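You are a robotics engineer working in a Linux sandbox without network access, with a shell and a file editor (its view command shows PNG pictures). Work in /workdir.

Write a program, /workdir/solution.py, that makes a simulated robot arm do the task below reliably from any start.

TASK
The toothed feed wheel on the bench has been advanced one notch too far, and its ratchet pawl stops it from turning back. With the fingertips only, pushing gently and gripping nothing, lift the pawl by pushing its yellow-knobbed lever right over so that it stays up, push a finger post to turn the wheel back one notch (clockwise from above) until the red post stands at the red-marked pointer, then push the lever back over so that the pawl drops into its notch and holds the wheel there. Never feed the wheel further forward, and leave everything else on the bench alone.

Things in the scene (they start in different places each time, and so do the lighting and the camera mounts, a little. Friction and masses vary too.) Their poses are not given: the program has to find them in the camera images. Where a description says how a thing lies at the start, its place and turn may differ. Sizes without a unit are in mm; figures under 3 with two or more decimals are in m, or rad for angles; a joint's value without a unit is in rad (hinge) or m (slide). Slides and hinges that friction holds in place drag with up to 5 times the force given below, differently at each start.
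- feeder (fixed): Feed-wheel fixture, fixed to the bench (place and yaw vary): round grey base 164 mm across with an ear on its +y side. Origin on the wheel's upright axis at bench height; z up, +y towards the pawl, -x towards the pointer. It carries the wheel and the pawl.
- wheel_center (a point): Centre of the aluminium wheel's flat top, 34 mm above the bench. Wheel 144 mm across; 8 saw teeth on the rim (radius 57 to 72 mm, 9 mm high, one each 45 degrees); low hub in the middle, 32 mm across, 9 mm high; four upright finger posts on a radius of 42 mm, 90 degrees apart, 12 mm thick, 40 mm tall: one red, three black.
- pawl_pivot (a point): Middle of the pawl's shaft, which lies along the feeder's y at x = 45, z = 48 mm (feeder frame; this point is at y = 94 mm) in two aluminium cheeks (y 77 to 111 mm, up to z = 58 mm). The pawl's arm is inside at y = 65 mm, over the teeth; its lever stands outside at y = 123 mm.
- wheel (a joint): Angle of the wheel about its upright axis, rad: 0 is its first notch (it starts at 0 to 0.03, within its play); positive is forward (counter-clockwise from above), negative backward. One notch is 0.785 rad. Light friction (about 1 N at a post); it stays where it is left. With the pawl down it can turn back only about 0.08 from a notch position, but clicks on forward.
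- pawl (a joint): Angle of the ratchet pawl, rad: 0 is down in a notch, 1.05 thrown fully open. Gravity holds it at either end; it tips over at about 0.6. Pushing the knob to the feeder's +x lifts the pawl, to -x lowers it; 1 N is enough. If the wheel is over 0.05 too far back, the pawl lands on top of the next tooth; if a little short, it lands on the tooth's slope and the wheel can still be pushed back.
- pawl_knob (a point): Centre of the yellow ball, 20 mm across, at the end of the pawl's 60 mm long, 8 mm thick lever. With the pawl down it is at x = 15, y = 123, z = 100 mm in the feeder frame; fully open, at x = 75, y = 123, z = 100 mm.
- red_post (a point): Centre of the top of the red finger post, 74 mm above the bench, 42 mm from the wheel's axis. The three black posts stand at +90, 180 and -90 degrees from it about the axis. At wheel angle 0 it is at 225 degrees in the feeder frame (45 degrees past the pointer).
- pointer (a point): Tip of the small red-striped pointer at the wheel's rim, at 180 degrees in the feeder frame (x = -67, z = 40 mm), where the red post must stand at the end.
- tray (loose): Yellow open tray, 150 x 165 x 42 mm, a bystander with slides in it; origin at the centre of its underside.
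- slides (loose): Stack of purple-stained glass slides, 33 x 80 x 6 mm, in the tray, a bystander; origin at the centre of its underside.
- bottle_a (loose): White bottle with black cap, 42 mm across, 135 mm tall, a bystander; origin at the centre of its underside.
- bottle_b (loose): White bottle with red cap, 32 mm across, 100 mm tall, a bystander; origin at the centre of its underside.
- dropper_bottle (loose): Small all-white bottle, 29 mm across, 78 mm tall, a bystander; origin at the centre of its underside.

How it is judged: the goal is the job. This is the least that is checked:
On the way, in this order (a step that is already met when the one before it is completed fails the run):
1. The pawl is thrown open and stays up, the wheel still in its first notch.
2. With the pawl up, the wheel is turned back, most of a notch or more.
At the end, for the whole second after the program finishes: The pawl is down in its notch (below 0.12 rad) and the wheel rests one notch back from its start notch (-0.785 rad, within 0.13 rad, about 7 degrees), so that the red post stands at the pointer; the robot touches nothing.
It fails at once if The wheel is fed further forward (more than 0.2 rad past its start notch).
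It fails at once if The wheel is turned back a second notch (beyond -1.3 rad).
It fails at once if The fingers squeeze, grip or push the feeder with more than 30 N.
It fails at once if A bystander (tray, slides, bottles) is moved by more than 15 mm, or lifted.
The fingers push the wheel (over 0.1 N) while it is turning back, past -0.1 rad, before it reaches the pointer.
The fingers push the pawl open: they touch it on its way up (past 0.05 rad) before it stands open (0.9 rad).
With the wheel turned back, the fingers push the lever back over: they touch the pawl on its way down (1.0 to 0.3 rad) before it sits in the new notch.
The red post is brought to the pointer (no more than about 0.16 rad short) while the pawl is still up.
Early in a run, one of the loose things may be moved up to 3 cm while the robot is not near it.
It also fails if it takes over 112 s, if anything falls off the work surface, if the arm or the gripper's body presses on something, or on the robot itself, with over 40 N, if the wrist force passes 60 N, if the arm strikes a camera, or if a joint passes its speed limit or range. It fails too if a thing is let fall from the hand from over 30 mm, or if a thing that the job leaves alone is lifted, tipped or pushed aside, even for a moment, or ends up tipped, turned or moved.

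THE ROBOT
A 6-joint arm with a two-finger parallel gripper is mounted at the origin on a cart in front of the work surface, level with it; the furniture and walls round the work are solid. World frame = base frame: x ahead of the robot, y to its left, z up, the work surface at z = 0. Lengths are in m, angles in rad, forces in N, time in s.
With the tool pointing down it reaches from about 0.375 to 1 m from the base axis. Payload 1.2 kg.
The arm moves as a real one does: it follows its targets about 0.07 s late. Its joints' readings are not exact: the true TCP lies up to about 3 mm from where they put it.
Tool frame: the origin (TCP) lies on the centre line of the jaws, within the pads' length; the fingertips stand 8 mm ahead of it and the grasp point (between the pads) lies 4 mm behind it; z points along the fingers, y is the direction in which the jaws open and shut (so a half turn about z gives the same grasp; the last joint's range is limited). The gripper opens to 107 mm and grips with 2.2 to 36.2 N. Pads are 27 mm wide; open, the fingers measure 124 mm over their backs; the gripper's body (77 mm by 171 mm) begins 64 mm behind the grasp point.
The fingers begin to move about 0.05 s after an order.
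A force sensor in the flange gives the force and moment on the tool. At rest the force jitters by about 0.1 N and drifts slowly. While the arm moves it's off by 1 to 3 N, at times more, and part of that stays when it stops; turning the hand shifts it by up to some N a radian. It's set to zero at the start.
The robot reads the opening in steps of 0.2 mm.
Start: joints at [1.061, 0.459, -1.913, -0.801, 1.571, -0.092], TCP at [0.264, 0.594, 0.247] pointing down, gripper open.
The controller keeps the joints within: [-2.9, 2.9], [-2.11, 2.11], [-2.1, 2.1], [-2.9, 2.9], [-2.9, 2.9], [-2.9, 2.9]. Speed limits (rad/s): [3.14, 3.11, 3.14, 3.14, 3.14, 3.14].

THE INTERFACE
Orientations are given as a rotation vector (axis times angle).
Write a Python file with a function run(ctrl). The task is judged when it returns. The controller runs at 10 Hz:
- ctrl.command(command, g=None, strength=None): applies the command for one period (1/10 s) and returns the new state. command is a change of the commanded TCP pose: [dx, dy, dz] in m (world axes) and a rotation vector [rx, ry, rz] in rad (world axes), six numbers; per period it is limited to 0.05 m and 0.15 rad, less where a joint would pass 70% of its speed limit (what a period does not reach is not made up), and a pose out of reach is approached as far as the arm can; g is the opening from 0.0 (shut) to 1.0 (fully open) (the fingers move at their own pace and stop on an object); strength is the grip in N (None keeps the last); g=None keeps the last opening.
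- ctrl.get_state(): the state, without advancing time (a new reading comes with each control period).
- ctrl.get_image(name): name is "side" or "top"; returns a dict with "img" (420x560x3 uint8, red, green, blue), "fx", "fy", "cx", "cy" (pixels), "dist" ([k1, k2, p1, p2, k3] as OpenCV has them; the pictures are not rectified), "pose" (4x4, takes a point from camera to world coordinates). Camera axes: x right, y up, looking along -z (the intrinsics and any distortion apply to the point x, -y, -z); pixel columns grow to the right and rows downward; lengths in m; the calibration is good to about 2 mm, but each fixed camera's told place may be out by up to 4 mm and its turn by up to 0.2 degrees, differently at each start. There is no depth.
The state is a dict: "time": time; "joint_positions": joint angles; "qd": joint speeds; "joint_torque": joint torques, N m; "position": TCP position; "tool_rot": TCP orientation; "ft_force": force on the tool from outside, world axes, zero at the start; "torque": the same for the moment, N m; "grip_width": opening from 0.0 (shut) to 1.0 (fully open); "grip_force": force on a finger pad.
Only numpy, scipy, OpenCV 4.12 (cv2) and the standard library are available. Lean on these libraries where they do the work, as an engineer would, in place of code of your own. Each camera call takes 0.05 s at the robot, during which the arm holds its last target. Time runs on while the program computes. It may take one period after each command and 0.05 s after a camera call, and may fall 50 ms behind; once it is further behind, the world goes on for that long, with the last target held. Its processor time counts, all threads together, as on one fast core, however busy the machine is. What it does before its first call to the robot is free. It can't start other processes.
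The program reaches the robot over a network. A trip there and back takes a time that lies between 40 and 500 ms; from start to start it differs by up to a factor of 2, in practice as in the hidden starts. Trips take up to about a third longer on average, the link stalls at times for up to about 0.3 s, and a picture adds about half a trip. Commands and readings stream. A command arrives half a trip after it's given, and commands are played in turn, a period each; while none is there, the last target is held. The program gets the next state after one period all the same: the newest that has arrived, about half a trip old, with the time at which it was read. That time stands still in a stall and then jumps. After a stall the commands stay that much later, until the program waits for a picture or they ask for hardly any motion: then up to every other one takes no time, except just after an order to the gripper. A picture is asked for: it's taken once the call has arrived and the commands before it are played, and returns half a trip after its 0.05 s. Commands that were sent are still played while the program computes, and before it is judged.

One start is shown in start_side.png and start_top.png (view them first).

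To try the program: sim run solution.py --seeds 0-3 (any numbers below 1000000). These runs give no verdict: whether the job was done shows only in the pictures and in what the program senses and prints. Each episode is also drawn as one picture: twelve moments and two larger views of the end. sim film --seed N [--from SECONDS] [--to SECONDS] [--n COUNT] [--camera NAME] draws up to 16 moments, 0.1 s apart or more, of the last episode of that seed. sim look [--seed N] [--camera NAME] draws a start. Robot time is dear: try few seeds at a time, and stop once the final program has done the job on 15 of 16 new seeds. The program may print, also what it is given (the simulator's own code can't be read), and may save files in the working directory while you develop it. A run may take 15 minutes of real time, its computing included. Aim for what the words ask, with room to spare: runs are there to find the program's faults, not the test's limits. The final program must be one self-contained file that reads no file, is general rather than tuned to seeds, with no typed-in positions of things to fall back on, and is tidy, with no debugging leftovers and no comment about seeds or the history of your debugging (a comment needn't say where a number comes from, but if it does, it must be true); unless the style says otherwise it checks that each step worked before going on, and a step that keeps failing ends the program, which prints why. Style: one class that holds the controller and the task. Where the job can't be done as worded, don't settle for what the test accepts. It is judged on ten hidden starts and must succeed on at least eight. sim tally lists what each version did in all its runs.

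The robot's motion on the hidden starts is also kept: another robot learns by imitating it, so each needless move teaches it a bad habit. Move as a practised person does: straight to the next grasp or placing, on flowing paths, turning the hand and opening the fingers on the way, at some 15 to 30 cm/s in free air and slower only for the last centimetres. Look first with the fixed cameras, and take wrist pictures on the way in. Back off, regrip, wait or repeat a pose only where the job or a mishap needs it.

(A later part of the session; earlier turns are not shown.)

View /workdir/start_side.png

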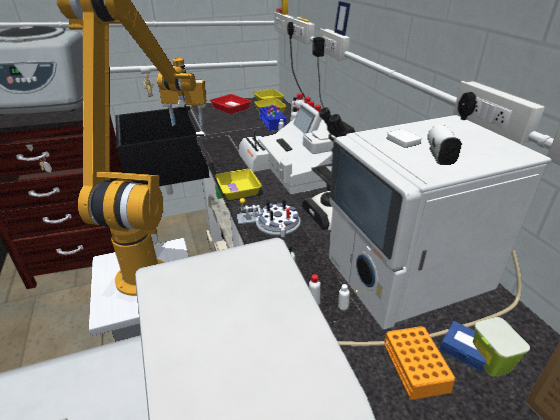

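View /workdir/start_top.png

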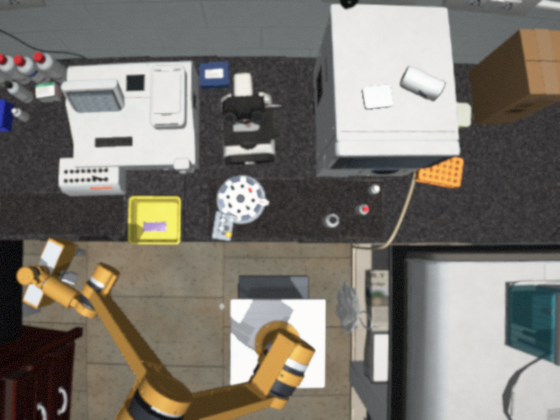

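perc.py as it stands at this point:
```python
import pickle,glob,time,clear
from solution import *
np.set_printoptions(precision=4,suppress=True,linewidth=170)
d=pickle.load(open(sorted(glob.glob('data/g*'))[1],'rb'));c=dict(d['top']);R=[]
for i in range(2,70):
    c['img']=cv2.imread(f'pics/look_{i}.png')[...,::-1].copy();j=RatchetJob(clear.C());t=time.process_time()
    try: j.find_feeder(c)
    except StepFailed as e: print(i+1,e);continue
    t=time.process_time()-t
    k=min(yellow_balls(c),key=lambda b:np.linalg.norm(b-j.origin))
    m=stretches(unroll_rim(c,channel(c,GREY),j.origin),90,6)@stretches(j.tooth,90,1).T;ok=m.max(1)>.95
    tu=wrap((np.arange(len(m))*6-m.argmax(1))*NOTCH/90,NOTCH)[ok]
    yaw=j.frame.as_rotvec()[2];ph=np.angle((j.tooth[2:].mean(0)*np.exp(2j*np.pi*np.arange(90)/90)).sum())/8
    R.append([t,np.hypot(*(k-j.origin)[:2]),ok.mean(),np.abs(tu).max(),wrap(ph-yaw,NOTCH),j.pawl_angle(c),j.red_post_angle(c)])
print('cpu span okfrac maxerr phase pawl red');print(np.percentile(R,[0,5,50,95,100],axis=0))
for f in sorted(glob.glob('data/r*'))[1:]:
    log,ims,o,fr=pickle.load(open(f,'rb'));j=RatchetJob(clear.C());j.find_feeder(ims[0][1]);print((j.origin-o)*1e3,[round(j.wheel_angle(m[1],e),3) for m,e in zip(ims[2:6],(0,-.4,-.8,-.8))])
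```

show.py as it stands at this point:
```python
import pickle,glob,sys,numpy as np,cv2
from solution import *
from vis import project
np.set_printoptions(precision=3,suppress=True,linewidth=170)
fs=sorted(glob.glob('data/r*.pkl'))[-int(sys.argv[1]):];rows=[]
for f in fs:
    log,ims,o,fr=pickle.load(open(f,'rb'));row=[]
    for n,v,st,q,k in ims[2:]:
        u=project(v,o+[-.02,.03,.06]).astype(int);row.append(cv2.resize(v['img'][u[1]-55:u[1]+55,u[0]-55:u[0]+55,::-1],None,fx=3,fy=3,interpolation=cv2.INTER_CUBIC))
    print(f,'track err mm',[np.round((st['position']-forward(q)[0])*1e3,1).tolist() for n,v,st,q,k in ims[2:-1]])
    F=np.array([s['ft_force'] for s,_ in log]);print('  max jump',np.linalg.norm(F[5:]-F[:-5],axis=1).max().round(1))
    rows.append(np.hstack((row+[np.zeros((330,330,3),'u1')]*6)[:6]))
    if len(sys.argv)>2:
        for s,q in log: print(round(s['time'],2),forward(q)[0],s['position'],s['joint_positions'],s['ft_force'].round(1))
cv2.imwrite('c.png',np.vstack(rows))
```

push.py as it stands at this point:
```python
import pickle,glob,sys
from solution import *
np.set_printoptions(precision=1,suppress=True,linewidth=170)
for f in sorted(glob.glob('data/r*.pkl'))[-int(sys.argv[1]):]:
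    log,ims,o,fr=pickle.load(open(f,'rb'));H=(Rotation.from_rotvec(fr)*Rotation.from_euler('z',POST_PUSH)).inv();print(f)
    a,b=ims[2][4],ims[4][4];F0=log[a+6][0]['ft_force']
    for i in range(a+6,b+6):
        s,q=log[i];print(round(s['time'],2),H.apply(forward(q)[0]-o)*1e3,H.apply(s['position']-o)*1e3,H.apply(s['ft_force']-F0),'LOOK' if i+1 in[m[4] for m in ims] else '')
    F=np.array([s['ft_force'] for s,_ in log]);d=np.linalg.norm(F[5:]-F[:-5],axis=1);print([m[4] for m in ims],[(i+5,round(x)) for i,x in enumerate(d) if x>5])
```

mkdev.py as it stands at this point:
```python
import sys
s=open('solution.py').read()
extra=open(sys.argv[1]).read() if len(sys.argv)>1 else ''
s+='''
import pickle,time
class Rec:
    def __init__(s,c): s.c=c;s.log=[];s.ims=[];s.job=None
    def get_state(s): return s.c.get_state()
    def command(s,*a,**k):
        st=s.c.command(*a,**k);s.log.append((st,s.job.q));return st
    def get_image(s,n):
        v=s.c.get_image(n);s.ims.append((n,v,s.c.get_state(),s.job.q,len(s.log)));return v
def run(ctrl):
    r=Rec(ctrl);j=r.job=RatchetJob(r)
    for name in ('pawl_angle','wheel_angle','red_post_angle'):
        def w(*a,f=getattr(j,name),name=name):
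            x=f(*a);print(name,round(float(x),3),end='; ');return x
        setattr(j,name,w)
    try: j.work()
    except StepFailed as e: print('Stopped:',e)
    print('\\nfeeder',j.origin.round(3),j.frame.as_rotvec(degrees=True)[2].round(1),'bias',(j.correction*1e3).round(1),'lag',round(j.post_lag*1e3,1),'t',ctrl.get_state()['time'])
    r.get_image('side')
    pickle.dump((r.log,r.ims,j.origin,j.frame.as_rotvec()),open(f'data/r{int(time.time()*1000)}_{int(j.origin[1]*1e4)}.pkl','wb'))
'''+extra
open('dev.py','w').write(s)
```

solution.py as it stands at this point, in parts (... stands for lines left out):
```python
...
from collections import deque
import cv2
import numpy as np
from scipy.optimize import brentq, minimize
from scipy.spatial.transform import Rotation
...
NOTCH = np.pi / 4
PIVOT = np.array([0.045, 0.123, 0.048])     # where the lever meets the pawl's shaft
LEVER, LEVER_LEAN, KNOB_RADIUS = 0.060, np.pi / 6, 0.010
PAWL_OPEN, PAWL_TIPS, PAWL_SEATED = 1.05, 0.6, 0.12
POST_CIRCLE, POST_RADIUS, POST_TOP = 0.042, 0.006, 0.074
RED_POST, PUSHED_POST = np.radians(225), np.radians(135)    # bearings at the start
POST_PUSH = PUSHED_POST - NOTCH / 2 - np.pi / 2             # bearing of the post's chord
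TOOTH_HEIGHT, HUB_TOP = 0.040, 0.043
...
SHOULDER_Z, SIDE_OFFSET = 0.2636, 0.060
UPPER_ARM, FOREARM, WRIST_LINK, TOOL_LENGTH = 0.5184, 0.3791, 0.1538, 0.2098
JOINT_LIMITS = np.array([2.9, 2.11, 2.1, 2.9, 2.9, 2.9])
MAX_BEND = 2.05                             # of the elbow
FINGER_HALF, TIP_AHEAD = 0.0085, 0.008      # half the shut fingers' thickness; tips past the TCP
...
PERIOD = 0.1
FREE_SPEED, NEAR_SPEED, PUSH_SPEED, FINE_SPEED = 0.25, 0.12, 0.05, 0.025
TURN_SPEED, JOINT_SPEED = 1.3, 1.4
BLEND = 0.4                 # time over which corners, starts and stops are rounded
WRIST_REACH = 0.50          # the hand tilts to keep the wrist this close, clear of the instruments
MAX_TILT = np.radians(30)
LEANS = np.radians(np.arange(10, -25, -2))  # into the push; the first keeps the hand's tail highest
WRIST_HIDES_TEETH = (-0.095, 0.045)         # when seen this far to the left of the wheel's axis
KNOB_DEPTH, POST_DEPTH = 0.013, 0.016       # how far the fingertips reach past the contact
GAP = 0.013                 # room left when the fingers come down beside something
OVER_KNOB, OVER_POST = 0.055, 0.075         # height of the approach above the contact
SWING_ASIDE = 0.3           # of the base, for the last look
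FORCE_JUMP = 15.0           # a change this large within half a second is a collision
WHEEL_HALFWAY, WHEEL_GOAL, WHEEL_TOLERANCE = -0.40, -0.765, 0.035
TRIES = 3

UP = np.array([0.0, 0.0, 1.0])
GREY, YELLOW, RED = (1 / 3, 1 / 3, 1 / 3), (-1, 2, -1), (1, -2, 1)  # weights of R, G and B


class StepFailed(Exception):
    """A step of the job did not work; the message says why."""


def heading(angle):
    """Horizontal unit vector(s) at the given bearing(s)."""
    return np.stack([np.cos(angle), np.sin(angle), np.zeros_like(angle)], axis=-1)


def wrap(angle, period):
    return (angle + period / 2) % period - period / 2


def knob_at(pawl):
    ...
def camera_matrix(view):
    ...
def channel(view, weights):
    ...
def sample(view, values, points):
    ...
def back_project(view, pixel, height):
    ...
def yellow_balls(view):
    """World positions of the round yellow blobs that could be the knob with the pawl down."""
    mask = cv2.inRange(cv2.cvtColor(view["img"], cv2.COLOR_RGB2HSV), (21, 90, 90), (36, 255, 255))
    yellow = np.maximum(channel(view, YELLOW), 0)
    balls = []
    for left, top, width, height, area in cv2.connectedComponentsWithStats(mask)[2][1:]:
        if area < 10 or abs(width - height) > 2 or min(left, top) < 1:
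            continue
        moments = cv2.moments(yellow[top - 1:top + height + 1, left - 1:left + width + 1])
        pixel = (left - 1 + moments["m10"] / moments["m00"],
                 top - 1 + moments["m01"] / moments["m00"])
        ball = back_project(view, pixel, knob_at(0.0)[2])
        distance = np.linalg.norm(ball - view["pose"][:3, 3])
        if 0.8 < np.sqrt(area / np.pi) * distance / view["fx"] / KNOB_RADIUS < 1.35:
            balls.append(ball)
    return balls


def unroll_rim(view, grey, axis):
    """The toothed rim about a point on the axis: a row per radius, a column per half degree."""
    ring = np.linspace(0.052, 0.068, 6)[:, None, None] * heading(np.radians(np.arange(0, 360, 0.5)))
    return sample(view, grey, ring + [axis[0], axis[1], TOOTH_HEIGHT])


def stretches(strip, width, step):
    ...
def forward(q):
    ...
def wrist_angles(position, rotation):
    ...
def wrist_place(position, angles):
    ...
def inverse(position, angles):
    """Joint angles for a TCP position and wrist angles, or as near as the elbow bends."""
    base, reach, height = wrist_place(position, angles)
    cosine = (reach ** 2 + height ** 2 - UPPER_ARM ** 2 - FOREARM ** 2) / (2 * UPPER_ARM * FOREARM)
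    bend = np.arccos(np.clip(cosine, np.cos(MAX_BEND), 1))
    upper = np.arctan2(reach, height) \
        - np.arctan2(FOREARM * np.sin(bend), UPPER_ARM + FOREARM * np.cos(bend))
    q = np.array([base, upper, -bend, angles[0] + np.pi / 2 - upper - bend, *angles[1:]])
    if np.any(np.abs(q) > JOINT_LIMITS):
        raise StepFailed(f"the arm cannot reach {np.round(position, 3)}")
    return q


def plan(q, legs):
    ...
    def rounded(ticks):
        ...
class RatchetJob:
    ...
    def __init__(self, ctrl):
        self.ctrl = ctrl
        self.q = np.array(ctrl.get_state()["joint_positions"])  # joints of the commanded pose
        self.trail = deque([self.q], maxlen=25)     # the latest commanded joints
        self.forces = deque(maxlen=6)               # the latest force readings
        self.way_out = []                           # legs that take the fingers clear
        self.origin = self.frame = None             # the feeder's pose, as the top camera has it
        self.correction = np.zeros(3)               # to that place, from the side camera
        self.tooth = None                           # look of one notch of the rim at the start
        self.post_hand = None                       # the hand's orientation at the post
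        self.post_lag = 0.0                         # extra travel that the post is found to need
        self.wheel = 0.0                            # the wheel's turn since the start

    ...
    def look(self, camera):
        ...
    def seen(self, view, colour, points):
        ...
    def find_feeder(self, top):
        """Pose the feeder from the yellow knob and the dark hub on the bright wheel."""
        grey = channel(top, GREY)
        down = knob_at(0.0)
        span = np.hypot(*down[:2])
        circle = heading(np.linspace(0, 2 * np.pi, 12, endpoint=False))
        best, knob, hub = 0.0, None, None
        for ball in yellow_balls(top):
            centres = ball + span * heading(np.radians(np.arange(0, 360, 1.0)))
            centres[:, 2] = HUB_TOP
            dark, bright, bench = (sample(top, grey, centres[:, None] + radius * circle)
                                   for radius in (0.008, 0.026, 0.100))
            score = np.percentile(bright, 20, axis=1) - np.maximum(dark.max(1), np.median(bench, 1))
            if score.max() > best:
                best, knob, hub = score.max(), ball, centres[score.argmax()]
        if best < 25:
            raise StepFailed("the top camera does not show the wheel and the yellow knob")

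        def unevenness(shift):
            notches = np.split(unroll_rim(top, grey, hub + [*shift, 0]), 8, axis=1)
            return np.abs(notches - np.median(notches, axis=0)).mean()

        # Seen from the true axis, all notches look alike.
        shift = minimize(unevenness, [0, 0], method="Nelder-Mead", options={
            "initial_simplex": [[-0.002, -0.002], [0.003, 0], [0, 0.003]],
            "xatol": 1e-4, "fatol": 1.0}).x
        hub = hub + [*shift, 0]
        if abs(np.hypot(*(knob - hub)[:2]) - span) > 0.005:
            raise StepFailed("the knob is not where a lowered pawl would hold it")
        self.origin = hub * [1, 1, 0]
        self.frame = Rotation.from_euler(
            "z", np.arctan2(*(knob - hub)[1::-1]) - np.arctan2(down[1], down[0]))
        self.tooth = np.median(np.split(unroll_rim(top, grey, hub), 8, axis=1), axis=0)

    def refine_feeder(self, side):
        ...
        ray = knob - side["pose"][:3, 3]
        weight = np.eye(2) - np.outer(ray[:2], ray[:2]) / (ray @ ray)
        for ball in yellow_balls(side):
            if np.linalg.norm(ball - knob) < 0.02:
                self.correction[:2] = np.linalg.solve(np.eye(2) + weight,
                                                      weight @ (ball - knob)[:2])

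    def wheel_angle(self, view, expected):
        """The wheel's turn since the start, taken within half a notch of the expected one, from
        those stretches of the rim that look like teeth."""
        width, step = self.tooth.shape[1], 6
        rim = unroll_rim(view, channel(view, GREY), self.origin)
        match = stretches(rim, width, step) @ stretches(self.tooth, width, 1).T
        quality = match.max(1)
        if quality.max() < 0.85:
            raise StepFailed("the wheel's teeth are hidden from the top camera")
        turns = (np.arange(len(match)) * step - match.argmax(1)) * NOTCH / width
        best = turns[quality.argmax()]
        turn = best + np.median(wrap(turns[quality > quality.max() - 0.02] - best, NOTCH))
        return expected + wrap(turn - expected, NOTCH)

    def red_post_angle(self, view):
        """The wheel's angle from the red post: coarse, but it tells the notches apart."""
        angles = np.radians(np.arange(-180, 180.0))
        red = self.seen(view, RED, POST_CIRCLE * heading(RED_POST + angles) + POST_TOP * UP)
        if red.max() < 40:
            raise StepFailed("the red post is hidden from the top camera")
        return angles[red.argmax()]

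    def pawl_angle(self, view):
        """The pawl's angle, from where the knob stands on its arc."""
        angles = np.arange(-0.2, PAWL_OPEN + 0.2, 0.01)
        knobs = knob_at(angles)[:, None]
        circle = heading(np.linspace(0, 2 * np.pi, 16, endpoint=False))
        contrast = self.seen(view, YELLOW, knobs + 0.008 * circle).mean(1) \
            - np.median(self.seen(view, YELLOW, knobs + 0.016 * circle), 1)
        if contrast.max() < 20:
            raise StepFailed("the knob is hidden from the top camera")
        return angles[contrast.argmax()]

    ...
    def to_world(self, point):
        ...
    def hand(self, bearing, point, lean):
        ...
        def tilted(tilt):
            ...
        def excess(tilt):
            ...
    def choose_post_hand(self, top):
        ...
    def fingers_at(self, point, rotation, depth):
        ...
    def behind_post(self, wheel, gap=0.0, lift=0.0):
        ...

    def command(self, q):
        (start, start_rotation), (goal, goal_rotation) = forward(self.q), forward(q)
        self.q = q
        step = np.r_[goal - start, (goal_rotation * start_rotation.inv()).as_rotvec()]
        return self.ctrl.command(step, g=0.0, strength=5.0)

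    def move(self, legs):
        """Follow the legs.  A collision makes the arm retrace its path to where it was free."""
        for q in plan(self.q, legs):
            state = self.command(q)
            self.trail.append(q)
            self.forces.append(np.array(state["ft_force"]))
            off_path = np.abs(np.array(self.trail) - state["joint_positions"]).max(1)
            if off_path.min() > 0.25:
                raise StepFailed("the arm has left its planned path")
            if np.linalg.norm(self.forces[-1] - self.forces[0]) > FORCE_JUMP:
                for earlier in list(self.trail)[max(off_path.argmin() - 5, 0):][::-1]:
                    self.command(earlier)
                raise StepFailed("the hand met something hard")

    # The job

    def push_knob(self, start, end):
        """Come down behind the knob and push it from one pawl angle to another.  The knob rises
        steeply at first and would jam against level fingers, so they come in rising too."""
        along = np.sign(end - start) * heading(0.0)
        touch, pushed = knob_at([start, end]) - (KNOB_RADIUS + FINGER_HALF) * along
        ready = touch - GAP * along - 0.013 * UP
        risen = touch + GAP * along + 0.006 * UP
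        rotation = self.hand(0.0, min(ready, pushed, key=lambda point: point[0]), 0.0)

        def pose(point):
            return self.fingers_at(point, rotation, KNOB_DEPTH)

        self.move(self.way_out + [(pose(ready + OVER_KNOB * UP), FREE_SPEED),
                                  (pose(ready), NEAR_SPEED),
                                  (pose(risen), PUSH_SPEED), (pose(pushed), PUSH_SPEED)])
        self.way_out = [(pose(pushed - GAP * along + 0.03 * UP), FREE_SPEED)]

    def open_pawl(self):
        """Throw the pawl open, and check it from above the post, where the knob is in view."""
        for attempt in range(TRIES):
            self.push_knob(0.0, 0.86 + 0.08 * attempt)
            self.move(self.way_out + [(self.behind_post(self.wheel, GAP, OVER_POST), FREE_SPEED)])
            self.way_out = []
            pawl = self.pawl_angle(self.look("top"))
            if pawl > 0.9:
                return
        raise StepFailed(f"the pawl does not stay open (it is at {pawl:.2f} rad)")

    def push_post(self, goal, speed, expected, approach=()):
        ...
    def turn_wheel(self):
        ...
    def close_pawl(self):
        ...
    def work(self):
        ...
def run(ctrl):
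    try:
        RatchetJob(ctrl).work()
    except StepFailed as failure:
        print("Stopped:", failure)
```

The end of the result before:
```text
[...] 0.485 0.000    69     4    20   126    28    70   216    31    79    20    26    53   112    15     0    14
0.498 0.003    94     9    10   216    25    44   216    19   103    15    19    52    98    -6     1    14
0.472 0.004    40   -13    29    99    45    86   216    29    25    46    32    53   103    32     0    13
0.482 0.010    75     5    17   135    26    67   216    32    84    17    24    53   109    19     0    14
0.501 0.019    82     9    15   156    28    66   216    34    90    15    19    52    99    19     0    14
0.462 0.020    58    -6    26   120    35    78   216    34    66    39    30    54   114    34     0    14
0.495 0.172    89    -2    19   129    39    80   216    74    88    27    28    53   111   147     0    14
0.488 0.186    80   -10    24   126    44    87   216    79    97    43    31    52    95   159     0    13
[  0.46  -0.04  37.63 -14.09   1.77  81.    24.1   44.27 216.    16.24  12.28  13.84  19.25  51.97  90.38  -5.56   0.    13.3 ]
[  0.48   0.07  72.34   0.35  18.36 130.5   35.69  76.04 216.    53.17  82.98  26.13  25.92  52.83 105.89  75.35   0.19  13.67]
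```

```bash
cd /workdir; cat > perc2.py <<'E'
import pickle,glob,time,clear
from solution import *
np.set_printoptions(precision=3,suppress=True,linewidth=250)
D=[[pickle.load(open(f,'rb'))['top']] for f in sorted(glob.glob('data/g*'))]+[[m[1] for m in pickle.load(open(f,'rb'))[1] if m[0]=='top'] for f in sorted(glob.glob('data/r*'))[1:]]
out=[]
for V in D:
    c=V[0];j=RatchetJob(clear.C());j.find_feeder(c)
    k=min(yellow_balls(c),key=lambda b:np.linalg.norm(b-j.origin));print('span',np.hypot(*(k-j.origin)[:2]))
    for v in V:
        rim=unroll_rim(v,channel(v,GREY),j.origin);m=stretches(rim,90,30)@stretches(j.tooth,90,1).T
        tu=wrap((np.arange(len(m))*30-m.argmax(1))*NOTCH/90,NOTCH)
        print(' '.join('%4d/%2d'%(t*1e3,min(q*100,99)) if q>.85 else '   -   ' for t,q in zip(tu,m.max(1))))
        out.append(cv2.resize(rim,(1440,50)))
cv2.imwrite('c.png',np.vstack(out))
E
python3 perc2.py; python3 -c "
import cv2,numpy as np
cv2.imwrite('d.png',np.hstack([cv2.resize(cv2.imread(f'pics/look_{i-1}.png')[150:270,190:330],None,fx=4,fy=4,interpolation=cv2.INTER_CUBIC) for i in(34,25,9)]))"
```

View /workdir/c.png

View /workdir/d.png

```text
span 0.12351413709947695
   8/99    0/99    0/99    0/99    0/99    0/91    -       -       0/94    0/99    0/99    0/99   -8/99   -8/99   -8/99    0/99    0/98    0/98    0/99    0/99    0/99    0/99    8/99    8/99
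span 0.12315374039935079
   0/98    0/99    0/99    0/99    0/99    0/97    8/95   -8/90    -       -      26/91    8/98    0/98    0/99    0/98   -8/98   -8/98   -8/98    0/99    0/99    0/99    0/99    0/99    0/98
span 0.12102782415097921
   0/97   -8/97    0/98    -       -       -       -       -       -      -8/91    0/93    0/97    0/96   -8/94    0/98    0/98    8/96    8/96    8/97    0/99    0/99    0/98    0/98    0/97
   0/97   -8/97    0/98    -       -       -      17/89    -       -       -       -       -       -       -       -     -34/93    8/96    8/96    8/97    0/99    0/99    0/98   -8/98    0/97
-357/99 -349/99  383/85  383/86    -       -       -       -       -       -       -       -       -       -       -       -       -       -       -       -    -349/97 -340/96 -340/97 -349/98
 -26/98  -34/89    -      43/89  -17/98    0/90    -       -       -       -       -       -       -       -       -       -       -       -       -       -       -     -43/85  -26/98  -26/99
 -26/98  -34/94  -34/94  -34/94   -8/96    -       -       -       -     -34/96  -34/96  -26/95  -26/95  -34/94  -26/98  -17/98   -8/98   -8/98   -8/96  -17/98  -17/97  -26/99  -26/99  -26/99
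span 0.1224091277391014
   0/99    0/99    0/98    8/99    8/99    0/99    8/99  -34/92  -43/89    -       -       -       0/87    0/90    0/90   -8/97  -26/92  -26/95  -17/95    0/98    8/98    8/99    8/99    8/99
   0/99    0/99    0/98    8/99    8/99    8/99    8/99  -34/91  -43/87    -       -       -       -       -       -       -       -       -     -26/91    0/98    8/98    8/98    8/99    0/99
-340/98 -340/98 -349/99 -357/99 -357/99 -349/99 -357/94 -357/93 -340/93 -331/95 -331/95 -296/93    -       -       -       -       -       -    -357/96 -357/97 -357/97 -340/98 -340/98 -340/97
 -34/98  -43/99  -43/99  -34/99  -43/98  -43/91  -43/92  -34/92  -26/97   26/85    -       -       -       -       -       -       -       -       -     -34/94  -34/97  -34/98  -34/98  -34/97
 -26/99  -34/99  -34/99  -34/98  -43/97  -34/91  -26/92  -17/91   -8/93    -       -       -     -61/90  -43/98  -43/96  -52/97  -61/95  -61/97  -43/98  -34/98  -34/98  -34/98  -34/97  -34/98
span 0.12354901587989683
  -8/96   -8/96    0/99    0/99    0/98    0/97    -       -       -     -17/86    8/96    8/97    0/98    8/99    8/99    8/99    8/99    0/99    0/99    0/99    0/99    0/99   -8/99   -8/96
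   -       -       -       -       -       -       -       -       -       -       -       -       -       -       -       -       8/99    0/99    0/87    -       -       -       -       -   
   -       -       -       -       -       -       -       -       -       -       -       -       -     366/89  357/96  357/96  357/95  357/99  357/99  349/99  349/99  349/97    -       -   
   -       -       -       -    -130/86  -17/95    -       -       -       -       -       -       -     -26/85    0/99    0/99    0/99   -8/99   -8/99   -8/99   -8/99   -8/99   -8/99  -34/88
  -8/99   -8/97   -8/94   -8/94  -17/96   -8/99    0/88    -       -     -26/86    0/96    0/98   -8/99    0/99    0/99    0/99    0/99   -8/99   -8/99   -8/99   -8/99   -8/99   -8/99   -8/99
[ WARN:0@0.385] global loadsave.cpp:1063 imwrite_ Unsupported depth image for selected encoder is fallbacked to CV_8U.
```

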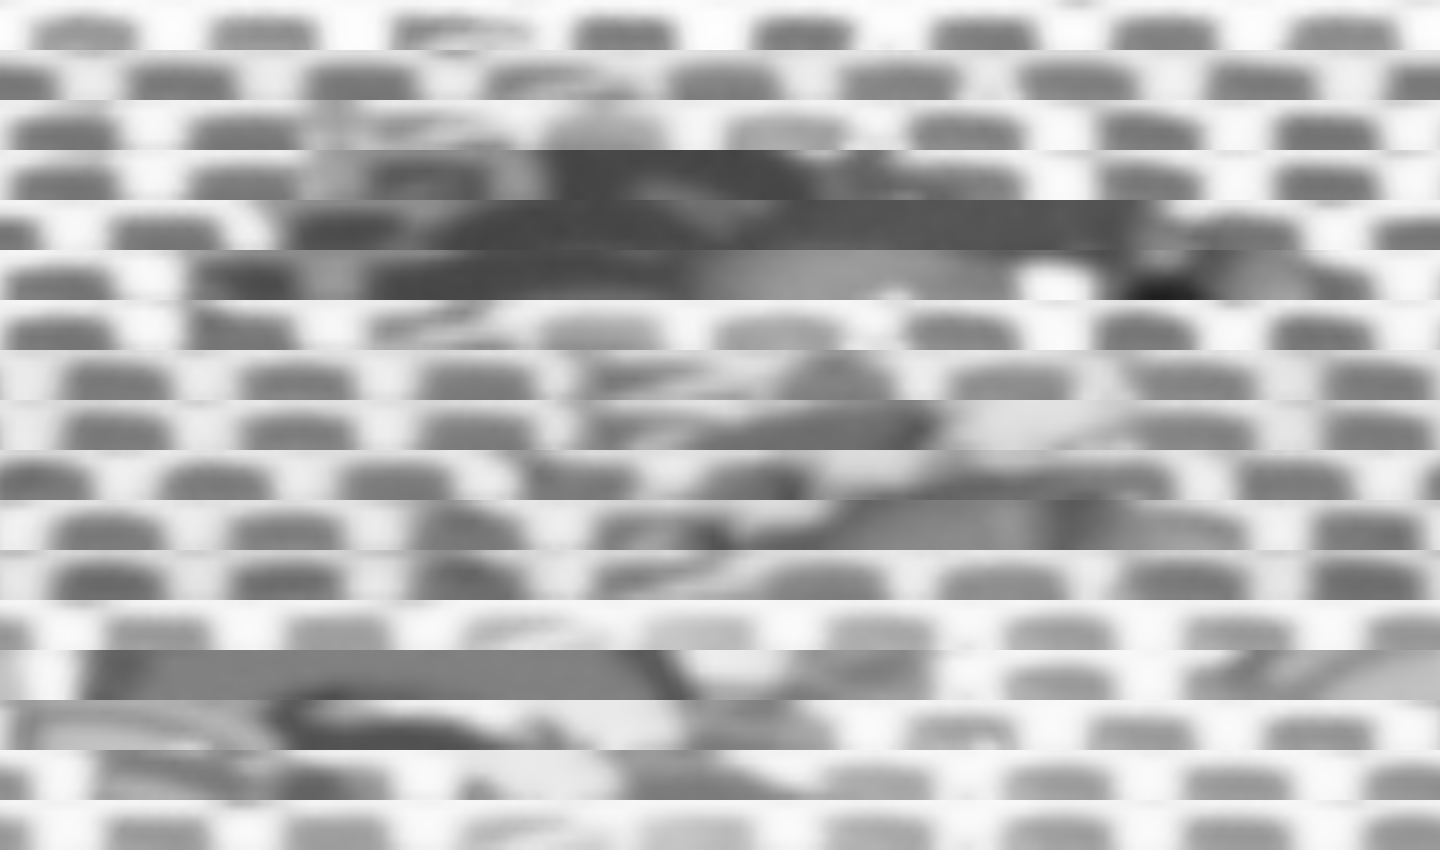

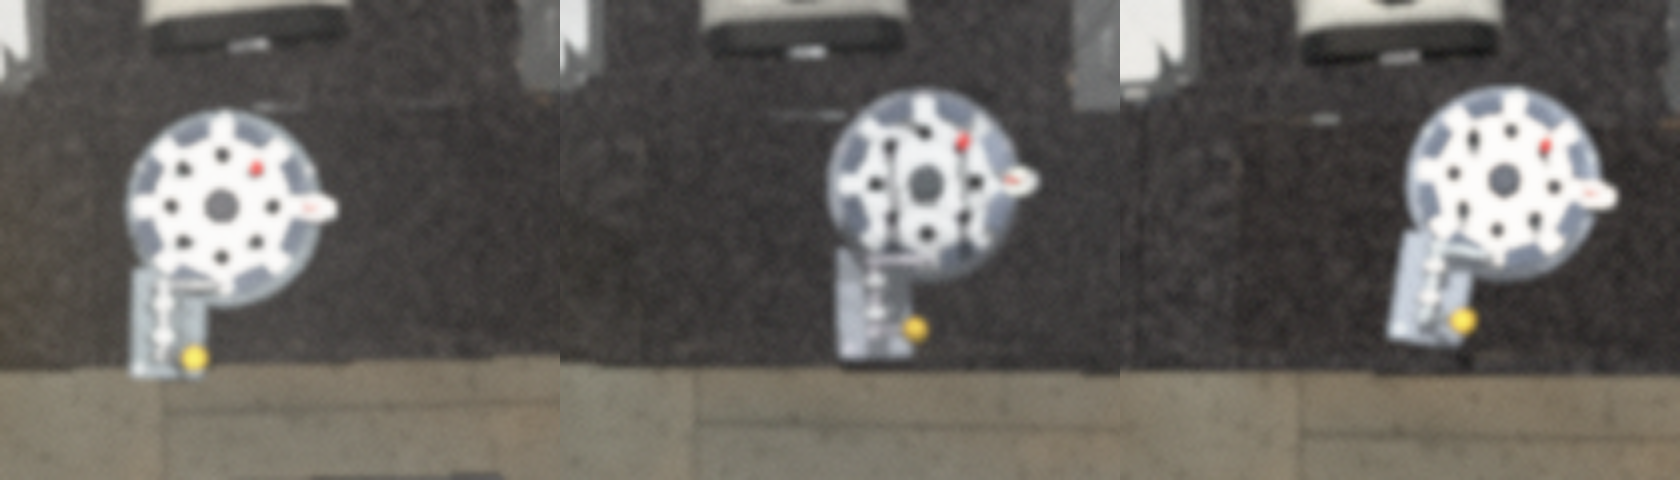

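```bash
cd /workdir; cat > kn.py <<'E'
from solution import *
import glob,pickle
P=np.load('poses.npy')
im=cv2.imread('pics/look_33.png')[...,::-1].copy();np.set_printoptions(linewidth=200)
print(cv2.cvtColor(im,cv2.COLOR_RGB2HSV)[233:247,232:246,1]);print(channel({'img':im},YELLOW)[233:247,232:246].astype(int))
R=[]
for i in range(2,70):
    im=cv2.imread(f'pics/look_{i}.png')[...,::-1].copy();y=cv2.GaussianBlur(channel({'img':im},YELLOW),(0,0),1)
    n,l,st,ce=cv2.connectedComponentsWithStats((y>40).astype('u1'))
    R.append([(int(st[k,4]),int(y[l==k].max()),int(st[k,2]-st[k,3])) for k in range(1,n) if 8<st[k,4]<100 and 200<ce[k,0]<330 and 190<ce[k,1]<270])
print(R)
E
python3 kn.py
```

```text
[[  2   5   8  12  12  14  16  13  15  11   8  19  17  19]
 [  2   8   9   9  13  11  10  11   9   8   8  13  11  21]
 [  1   8  11   8   7  15  18  14  12   7  12  13  14  18]
 [  4   9   9  11  39  71  82  78  63  49  23  19  10  22]
 [  3   5   8  43  93 120 125 124 119 101  63  25  16  20]
 [  2   3  27  82 124 137 136 141 140 126  93  36  20  23]
 [  3   7  38 100 133 138 136 141 144 136  94  35  23  19]
 [  3   2  34  92 132 138 136 139 143 132  95  47  33  37]
 [ 11   9  12  67 108 125 129 125 122 105  67  45  42  44]
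 [ 14  11   6  20  57  72  77  70  60  55  50  48  45  47]
 [ 13  13  11   8  14  19  21  20  19  27  40  47  46  48]
 [  5   4   4   8   6   7   5   7  13  29  43  44  46  49]
 [ 23  29  27  30  32  22  24  23  30  41  41  44  42  41]
 [ 42  40  46  43  38  40  38  41  44  44  43  43  43  41]]
[[  4   6   3   4   6   4   6   6   2   2   4   2   1   0]
 [  3   8   4   6   5   6   5   6   2   4   1   2  -1   0]
 [  1   7   5   5   9  11  11  10  10   4   0  -2   2   1]
 [  4   2   7   9  19  30  35  34  23  12   4  -2   1  -1]
 [  0   3   6  21  40  70  85  75  53  29   9   0  -1   0]
 [  1   4  10  28  68 101 105 105  79  47  18   2   2   1]
 [  0   5  14  35  84 108 112 111  90  57  19   5   3   0]
 [  2   2  12  36  72 102 107 104  82  49  20   4   1   1]
 [  3   6   6  25  48  74  84  73  55  32  15   8   4   5]
 [  6   5   3  11  25  33  37  30  24  12  11   4   6   7]
 [  5   6   4   8   9  10  14  13   7   6   8   8   8   7]
 [  3   4   4   5   4   6   5   6   7   5   8   7   4   5]
 [  9   6   7   6   3   5   4   8   9   5   9   5   9   5]
 [  7   8   3   7   7   8   7  10   8  10   8   8   6   7]]
[[(24, 84, -1)], [(33, 112, 1)], [(30, 110, 0)], [(29, 105, 0)], [(33, 110, 1)], [(34, 115, -1)], [(28, 95, 0)], [(32, 99, 0)], [(36, 109, 0)], [(30, 112, 0)], [(26, 88, 0)], [(25, 94, 1)], [(40, 109, 0)], [(38, 117, 0)], [(27, 90, 0)], [(32, 103, 1)], [(18, 75, 0)], [(33, 109, 0)], [(21, 86, 0)], [(33, 109, 1)], [(26, 94, 0)], [(38, 119, 0)], [(15, 64, 0)], [(39, 111, 0)], [(33, 106, 1)], [(23, 90, 0)], [(30, 99, 0)], [(31, 101, 0)], [(31, 103, 1)], [(41, 118, 0)], [(37, 116, 0)], [(29, 99, 0)], [(29, 95, 0)], [(38, 112, 0)], [(39, 118, 0)], [(34, 109, 0)], [(28, 101, 0)], [(36, 108, 1)], [(27, 92, 0)], [(27, 95, 0)], [(34, 110, 1)], [(29, 100, 0)], [(29, 92, 0)], [(33, 115, 0)], [(30, 95, 0)], [(29, 100, 0)], [(28, 93, 0)], [(36, 107, 1)], [(28, 103, 0)], [(22, 89, 0)], [(28, 89, 0)], [(28, 99, 0)], [(35, 108, 1)], [(30, 94, 0)], [(38, 115, 0)], [(24, 89, -1)], [(26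, 96, 1)], [(26, 87, 0)], [(38, 113, 1)], [(22, 100, 0)], [(26, 102, 1)], [(33, 112, 0)], [(32, 102, 0)], [(30, 108, 0)], [(32, 101, 0)], [(24, 91, 1)], [(21, 84, 0)], [(26, 90, 1)]]
```

```bash
cd /workdir; python3 - <<'E'
s=open('solution.py').read()
def rep(a,b):
    global s
    assert s.count(a)==1,a
    s=s.replace(a,b)
def between(a,b,new):
    global s
    i=s.index(a);j=s.index(b,i);s=s[:i]+new+s[j:]
between("    mask = cv2.inRange","def unroll_rim",'''    yellow = cv2.GaussianBlur(channel(view, YELLOW), (0, 0), 0.8)
    _, _, boxes, pixels = cv2.connectedComponentsWithStats(np.uint8(yellow > 28))
    balls = []
    for (_, _, width, height, area), pixel in zip(boxes[1:], pixels[1:]):
        ball = back_project(view, pixel, knob_at(0.0)[2])
        radius = np.sqrt(area / np.pi) * np.linalg.norm(ball - view["pose"][:3, 3]) / view["fx"]
        if abs(width - height) <= 2 and 0.6 < radius / KNOB_RADIUS < 1.5:
            balls.append(ball)
    return balls


''')
rep("GREY, YELLOW, RED = (1 / 3, 1 / 3, 1 / 3), (-1, 2, -1), (1, -2, 1)  # weights of R, G and B",
"# Weights of red, green and blue that pick out a colour and ignore the orange arm.\nYELLOW, RED = (-1.3, 2.3, -1), (1, -2, 1)\nGREY = (1 / 3, 1 / 3, 1 / 3)")
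rep('''            centres = ball + span * heading(np.radians(np.arange(0, 360, 1.0)))
''','''            centres = ball + np.vstack([(span + slack) * heading(np.radians(np.arange(0, 360, 1.5)))
                                        for slack in (-0.004, 0.0, 0.004)])
''')
rep("- span) > 0.005","- span) > 0.010")
rep('''        self.tooth = np.median(np.split(unroll_rim(top, grey, hub), 8, axis=1), axis=0)
''','''        self.tooth = np.median(np.split(unroll_rim(top, grey, hub), 8, axis=1), axis=0)
        self.first_teeth = self.teeth(top)
''')
between("    def wheel_angle","    def red_post_angle",'''    def teeth(self, view):
        """For each stretch of the rim, how far its teeth are turned and how like teeth it looks."""
        width, step = self.tooth.shape[1], 6
        rim = unroll_rim(view, channel(view, GREY), self.origin)
        match = stretches(rim, width, step) @ stretches(self.tooth, width, 1).T
        return (np.arange(len(match)) * step - match.argmax(1)) * NOTCH / width, match.max(1)

    def wheel_angle(self, view, expected):
        """The wheel's turn since the start, taken within half a notch of the expected one, from
        the stretches of the rim that are plainest both now and at the start."""
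        (now, quality), (first, first_quality) = self.teeth(view), self.first_teeth
        turns, quality = now - first, np.minimum(quality, first_quality)
        if quality.max() < 0.85:
            raise StepFailed("the wheel's teeth are hidden from the top camera")
        best = turns[quality.argmax()]
        turn = best + np.median(wrap(turns[quality > quality.max() - 0.03] - best, NOTCH))
        return expected + wrap(turn - expected, NOTCH)

''')
rep("        self.post_hand = None  ","        self.first_teeth = None                     # the teeth as read at the start\n        self.post_hand = None  ")
rep('''        contrast = self.seen(view, YELLOW, knobs + 0.008 * circle).mean(1) \\''','''        disc = np.vstack([0.004 * circle, 0.008 * circle])
        contrast = self.seen(view, YELLOW, knobs + disc).mean(1) \\''')
rep("contrast.max() < 20","contrast.max() < 15")
rep("-0.40, -0.765, 0.035","-0.40, -0.76, 0.035")
open('solution.py','w').write(s)
E
cat >> perc.py <<'E'
    j.refine_feeder(ims[1][1]);print('   ',j.correction*1e3,[round(j.pawl_angle(ims[k][1]),2) for k in(0,2,5)])
E
python3 perc.py
```

```text
cpu span okfrac maxerr phase pawl red
[[ 0.0341  0.1178  0.25    0.0087 -0.0307 -0.05   -0.0698]
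 [ 0.0981  0.1181  0.5167  0.0087  0.0074 -0.04   -0.0175]
 [ 0.1251  0.1202  0.8417  0.0087  0.0275 -0.01    0.0349]
 [ 0.1763  0.1231  0.8775  0.0436  0.0561  0.      0.0812]
 [ 0.2392  0.1242  0.9083  0.0524  0.0587  0.01    0.0873]]
[-0.2127  1.049   0.    ] [np.float64(0.0), np.float64(-0.34), np.float64(-0.812), np.float64(-0.803)]
    [-0.3174 -2.3975  0.    ] [np.float64(-0.04), np.float64(1.06), np.float64(-0.03)]
[-0.0851  1.4225  0.    ] [np.float64(0.0), np.float64(-0.349), np.float64(-0.82), np.float64(-0.82)]
    [-0.5692 -0.667   0.    ] [np.float64(0.0), np.float64(1.15), np.float64(0.0)]
[-0.1117  0.2628  0.    ] [np.float64(0.0), np.float64(-0.436), np.float64(-0.794), np.float64(-0.794)]
    [0. 0. 0.] [np.float64(0.0), np.float64(1.07), np.float64(0.0)]
```

```bash
cd /workdir; python3 - <<'E'
s=open('solution.py').read()
def rep(a,b):
    global s
    assert s.count(a)==1,a
    s=s.replace(a,b)
def between(a,b,new):
    global s
    i=s.index(a);j=s.index(b,i);s=s[:i]+new+s[j:]
rep('''class StepFailed(Exception):
    """A step of the job did not work; the message says why."""
''','''class StepFailed(Exception):
    """A step did not work and may be tried again; the message says why."""


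class JobFailed(Exception):
    """The job cannot go on; the message says why."""
''')
rep('StepFailed(f"the arm cannot reach','JobFailed(f"the arm cannot reach')
rep('StepFailed("the arm has left','JobFailed("the arm has left')
between("    def move(self","    # The job",'''    def move(self, legs):
        """Take the way out of the last contact, then follow the legs.  A collision makes the arm
        retrace its path to where it was free."""
        rows, self.way_out = plan(self.q, self.way_out + legs), []
        for q in rows:
            state = self.command(q)
            self.trail.append(q)
            self.forces.append(np.array(state["ft_force"]))
            off_path = np.abs(np.array(self.trail) - state["joint_positions"]).max(1)
            if off_path.min() > 0.25:
                raise JobFailed("the arm has left its planned path")
            if np.linalg.norm(self.forces[-1] - self.forces[0]) > FORCE_JUMP:
                for earlier in list(self.trail)[max(off_path.argmin() - 5, 0):][::-1]:
                    self.command(earlier)
                    self.trail.append(earlier)
                self.forces.clear()
                position, rotation = forward(self.q)
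                self.way_out = [((np.r_[position[:2], CLEAR_HEIGHT], rotation), NEAR_SPEED)]
                raise StepFailed("the hand met something hard")

''')
rep('''        self.move(self.way_out + [(pose(ready + OVER_KNOB * UP), FREE_SPEED),
                                  (pose(ready), NEAR_SPEED),
                                  (pose(risen), PUSH_SPEED), (pose(pushed), PUSH_SPEED)])
''','''        self.move([(pose(ready + OVER_KNOB * UP), FREE_SPEED), (pose(ready), NEAR_SPEED),
                   (pose(risen), PUSH_SPEED), (pose(pushed), PUSH_SPEED)])
''')
rep("    def push_knob",'''    def survey(self, _attempt):
        """Find the feeder with the fixed cameras."""
        top = self.look("top")
        self.find_feeder(top)
        self.refine_feeder(self.look("side"))
        self.choose_post_hand(top)

    def push_knob''')
between("    def open_pawl","def run(",'''    def open_pawl(self, attempt):
        """Throw the pawl open, and check it from above the post, where the knob is in view."""
        self.push_knob(0.0, 0.86 + 0.06 * attempt)
        self.move([(self.behind_post(0.0, GAP, OVER_POST + 0.025 * attempt), FREE_SPEED)])
        pawl = self.pawl_angle(self.look("top"))
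        if pawl < 0.9:
            raise StepFailed(f"the pawl has not stayed open; it is at {pawl:.2f} rad")

    def push_post(self, goal, speed, expected, approach=()):
        """Push the wheel towards the goal, and learn from its turn where the post really is."""
        self.move([*approach, (self.behind_post(goal), speed)])
        self.way_out = [(self.behind_post(goal, GAP / 2, 0.005), NEAR_SPEED),
                        (self.behind_post(goal, GAP / 2, OVER_POST), FREE_SPEED)]
        self.wheel = self.wheel_angle(self.look("top"), expected)
        if self.wheel > -0.05:
            raise StepFailed("the wheel has not moved")
        self.post_lag += POST_CIRCLE * (np.sin(self.wheel + NOTCH / 2) - np.sin(goal + NOTCH / 2))

    def turn_wheel(self, attempt):
        """Push the post halfway, which the cameras' errors cannot make too far, then the rest."""
        gap = GAP + 0.003 * attempt
        approach = [(self.behind_post(self.wheel, gap, OVER_POST), FREE_SPEED)] if attempt else []
        approach += [(self.behind_post(self.wheel, gap), NEAR_SPEED),
                     (self.behind_post(self.wheel), PUSH_SPEED)]
        goal = min(self.wheel, WHEEL_HALFWAY)
        self.push_post(goal, PUSH_SPEED, min(self.wheel, 0.03 - NOTCH / 2), approach)
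        for _ in range(TRIES):
            self.way_out = []
            self.push_post(WHEEL_GOAL, FINE_SPEED, (self.wheel + WHEEL_GOAL) / 2)
            if self.wheel < WHEEL_GOAL + WHEEL_TOLERANCE:
                return
        raise StepFailed(f"the wheel stays short of the pointer, at {self.wheel:.2f} rad")

    def close_pawl(self, attempt):
        """Throw the pawl shut, swing the arm aside and check the pawl and the wheel."""
        self.push_knob(PAWL_OPEN, 0.28 - 0.06 * attempt)
        position, rotation = self.way_out[-1][0]
        aside = Rotation.from_euler("z", SWING_ASIDE + 0.1 * attempt)
        self.move([((aside.apply(position) + OVER_KNOB * UP, aside * rotation), FREE_SPEED)])
        view = self.look("top")
        pawl = self.pawl_angle(view)
        if pawl > PAWL_TIPS:
            raise StepFailed(f"the pawl has not dropped; it is at {pawl:.2f} rad")
        self.wheel = self.wheel_angle(view, self.red_post_angle(view))
        if pawl > PAWL_SEATED or abs(self.wheel + NOTCH) > 0.1:
            raise JobFailed(f"the pawl is not in the right notch: it is at {pawl:.2f} rad and "
                            f"the wheel has turned {self.wheel:.2f} rad")

    def work(self):
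        """Do the steps in turn, giving each a few tries."""
        for step in (self.survey, self.open_pawl, self.turn_wheel, self.close_pawl):
            for attempt in range(TRIES):
                try:
                    step(attempt)
                    break
                except StepFailed as failure:
                    print(f"{step.__name__}, try {attempt + 1}: {failure}")
            else:
                if self.way_out:
                    self.move([])
                raise JobFailed(f"{step.__name__} failed {TRIES} times")
        print(f"Done: the pawl is in its notch and the wheel has turned {self.wheel:.3f} rad")


''')
rep("    except StepFailed as failure:\n        print(\"Stopped","    except JobFailed as failure:\n        print(\"Stopped")
rep("SWING_ASIDE = 0.3 ","CLEAR_HEIGHT = 0.145        # of the TCP, above everything on the feeder\nSWING_ASIDE = 0.3 ")
open('solution.py','w').write(s)
E
sed -i 's/except StepFailed as e/except JobFailed as e/' mkdev.py; python3 sweep.py | tail -2; python3 mkdev.py; for s in 65 25 44 34; do sim run dev.py --seeds $s; done; python3 show.py 4; python3 push.py 4 | grep -E 'LOOK|^\['
```

View /workdir/c.png

```text
[  0.46  -0.04  37.63 -14.09   1.77  81.    24.1   44.27 216.    16.62  12.28  14.04  19.25  51.97  90.38  -5.56   0.    13.3 ]
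[  0.48   0.07  72.34   0.4   18.31 130.32  35.69  76.04 216.    53.28  83.01  26.2   25.18  52.84 105.98  75.45   0.19  13.67]
seed 65: ran (18.29 s)
  peaks (forces smoothed over 0.04 s; joint_speed as a share of its limit): {'wrist_N': 6.69, 'joint_speed': 0.56}
  printed:
    pawl_angle 1.1; wheel_angle -0.384; wheel_angle -0.759; pawl_angle -0.03; red_post_angle -0.768; wheel_angle -0.759; Done: the pawl is in its notch and the wheel has turned -0.759 rad
    
    feeder [ 0.482 -0.045  0.   ] 38.2 bias [-0.3 -2.4  0. ] lag 0.7 t 16.3667
seed 65 drawn, picture: /workdir/pics/film_10_65.png
1 run
seed 25: ran (20.29 s)
  peaks (forces smoothed over 0.04 s; joint_speed as a share of its limit): {'wrist_N': 7.3, 'joint_speed': 0.54}
  printed:
    pawl_angle 1.08; wheel_angle -0.489; wheel_angle -0.75; pawl_angle -0.01; red_post_angle -0.785; wheel_angle -0.759; Done: the pawl is in its notch and the wheel has turned -0.759 rad
    
    feeder [ 0.496 -0.003  0.   ] 92.9 bias [2.3 2.5 0. ] lag -3.3 t 18.1583
seed 25 drawn, picture: /workdir/pics/film_11_25.png
1 run
seed 44: ran (18.42 s)
  peaks (forces smoothed over 0.04 s; joint_speed as a share of its limit): {'wrist_N': 6.69, 'joint_speed': 0.54}
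  printed:
    pawl_angle 1.08; wheel_angle -0.384; wheel_angle -0.759; pawl_angle 0.0; red_post_angle -0.785; wheel_angle -0.75; Done: the pawl is in its notch and the wheel has turned -0.750 rad
    
    feeder [0.482 0.051 0.   ] 97.5 bias [-0.6 -0.7  0. ] lag 0.7 t 16.575
seed 44 drawn, picture: /workdir/pics/film_12_44.png
1 run
seed 34: ran (19.83 s, 0.05 s of it while the program computed)
  peaks (forces smoothed over 0.04 s; joint_speed as a share of its limit): {'wrist_N': 4.46, 'joint_speed': 0.53}
  printed:
    pawl_angle 1.06; wheel_angle -0.384; wheel_angle -0.75; pawl_angle 0.0; red_post_angle -0.733; wheel_angle -0.75; Done: the pawl is in its notch and the wheel has turned -0.750 rad
    
    feeder [0.472 0.12  0.   ] 87.1 bias [2.2 1.2 0. ] lag 1.0 t 17.65
seed 34 drawn, picture: /workdir/pics/film_13_34.png
1 run
data/r1799218707376_-450.pkl track err mm [[0.3, 0.1, 1.3], [-0.9, 0.6, 0.4], [0.3, 0.3, 0.7], [0.2, 0.4, 0.9]]
  max jump 6.4
data/r1799218722258_-31.pkl track err mm [[0.1, 0.0, 0.9], [0.7, 0.4, 0.7], [0.5, 0.3, 0.6], [0.2, 0.2, 0.9]]
  max jump 8.1
data/r1799218740653_513.pkl track err mm [[0.0, -0.2, 1.0], [0.4, 0.1, 0.6], [0.6, 0.3, 0.7], [0.2, 0.3, 1.0]]
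  max jump 7.7
data/r1799218757773_1197.pkl track err mm [[0.3, 0.0, 1.1], [0.5, 0.4, 0.6], [0.2, 0.3, 0.6], [0.2, 0.3, 1.0]]
  max jump 5.0
9.47 [-18.   38.4  66.7] [-23.7  38.1  67. ] [-4.9  2.2  1.1] LOOK
11.05 [-2.6 37.7 66.7] [-4.4 38.3 67.5] [-3.2  3.6 -0.7] LOOK
[0, 0, 65, 82, 93, 137, 137] [(79, 6), (80, 6), (82, 6), (83, 5), (98, 6), (99, 5)]
10.72 [-14.1  34.9  67.2] [-31.4  30.4  67.3] [-5.5  4.7  2.1] LOOK
12.42 [-3.1 34.2 67.2] [-7.9 34.4 67.8] [-3.5 -1.8 -0.4] LOOK
[0, 0, 71, 88, 97, 140, 140] [(86, 7), (87, 8), (91, 6), (92, 8), (103, 6), (104, 5)]
9.88 [-15.7  39.1  67.1] [-21.4  37.7  67.5] [-4.4  2.7 -2.3] LOOK
11.42 [-0.3 38.4 67.1] [-2.5 38.  67.7] [-3.3  2.3 -0.7] LOOK
[0, 0, 70, 87, 98, 141, 141] [(11, 5), (84, 8), (85, 5)]
10.24 [-13.8  35.8  66.9] [-23.5  33.   67.2] [-3.6  1.9 -0.9] LOOK
11.96 [ 1.7 35.2 66.9] [-3.6 35.6 67.5] [-3.6  1.5 -1.5] LOOK
[0, 0, 67, 84, 95, 138, 138] [(32, 5)]
```

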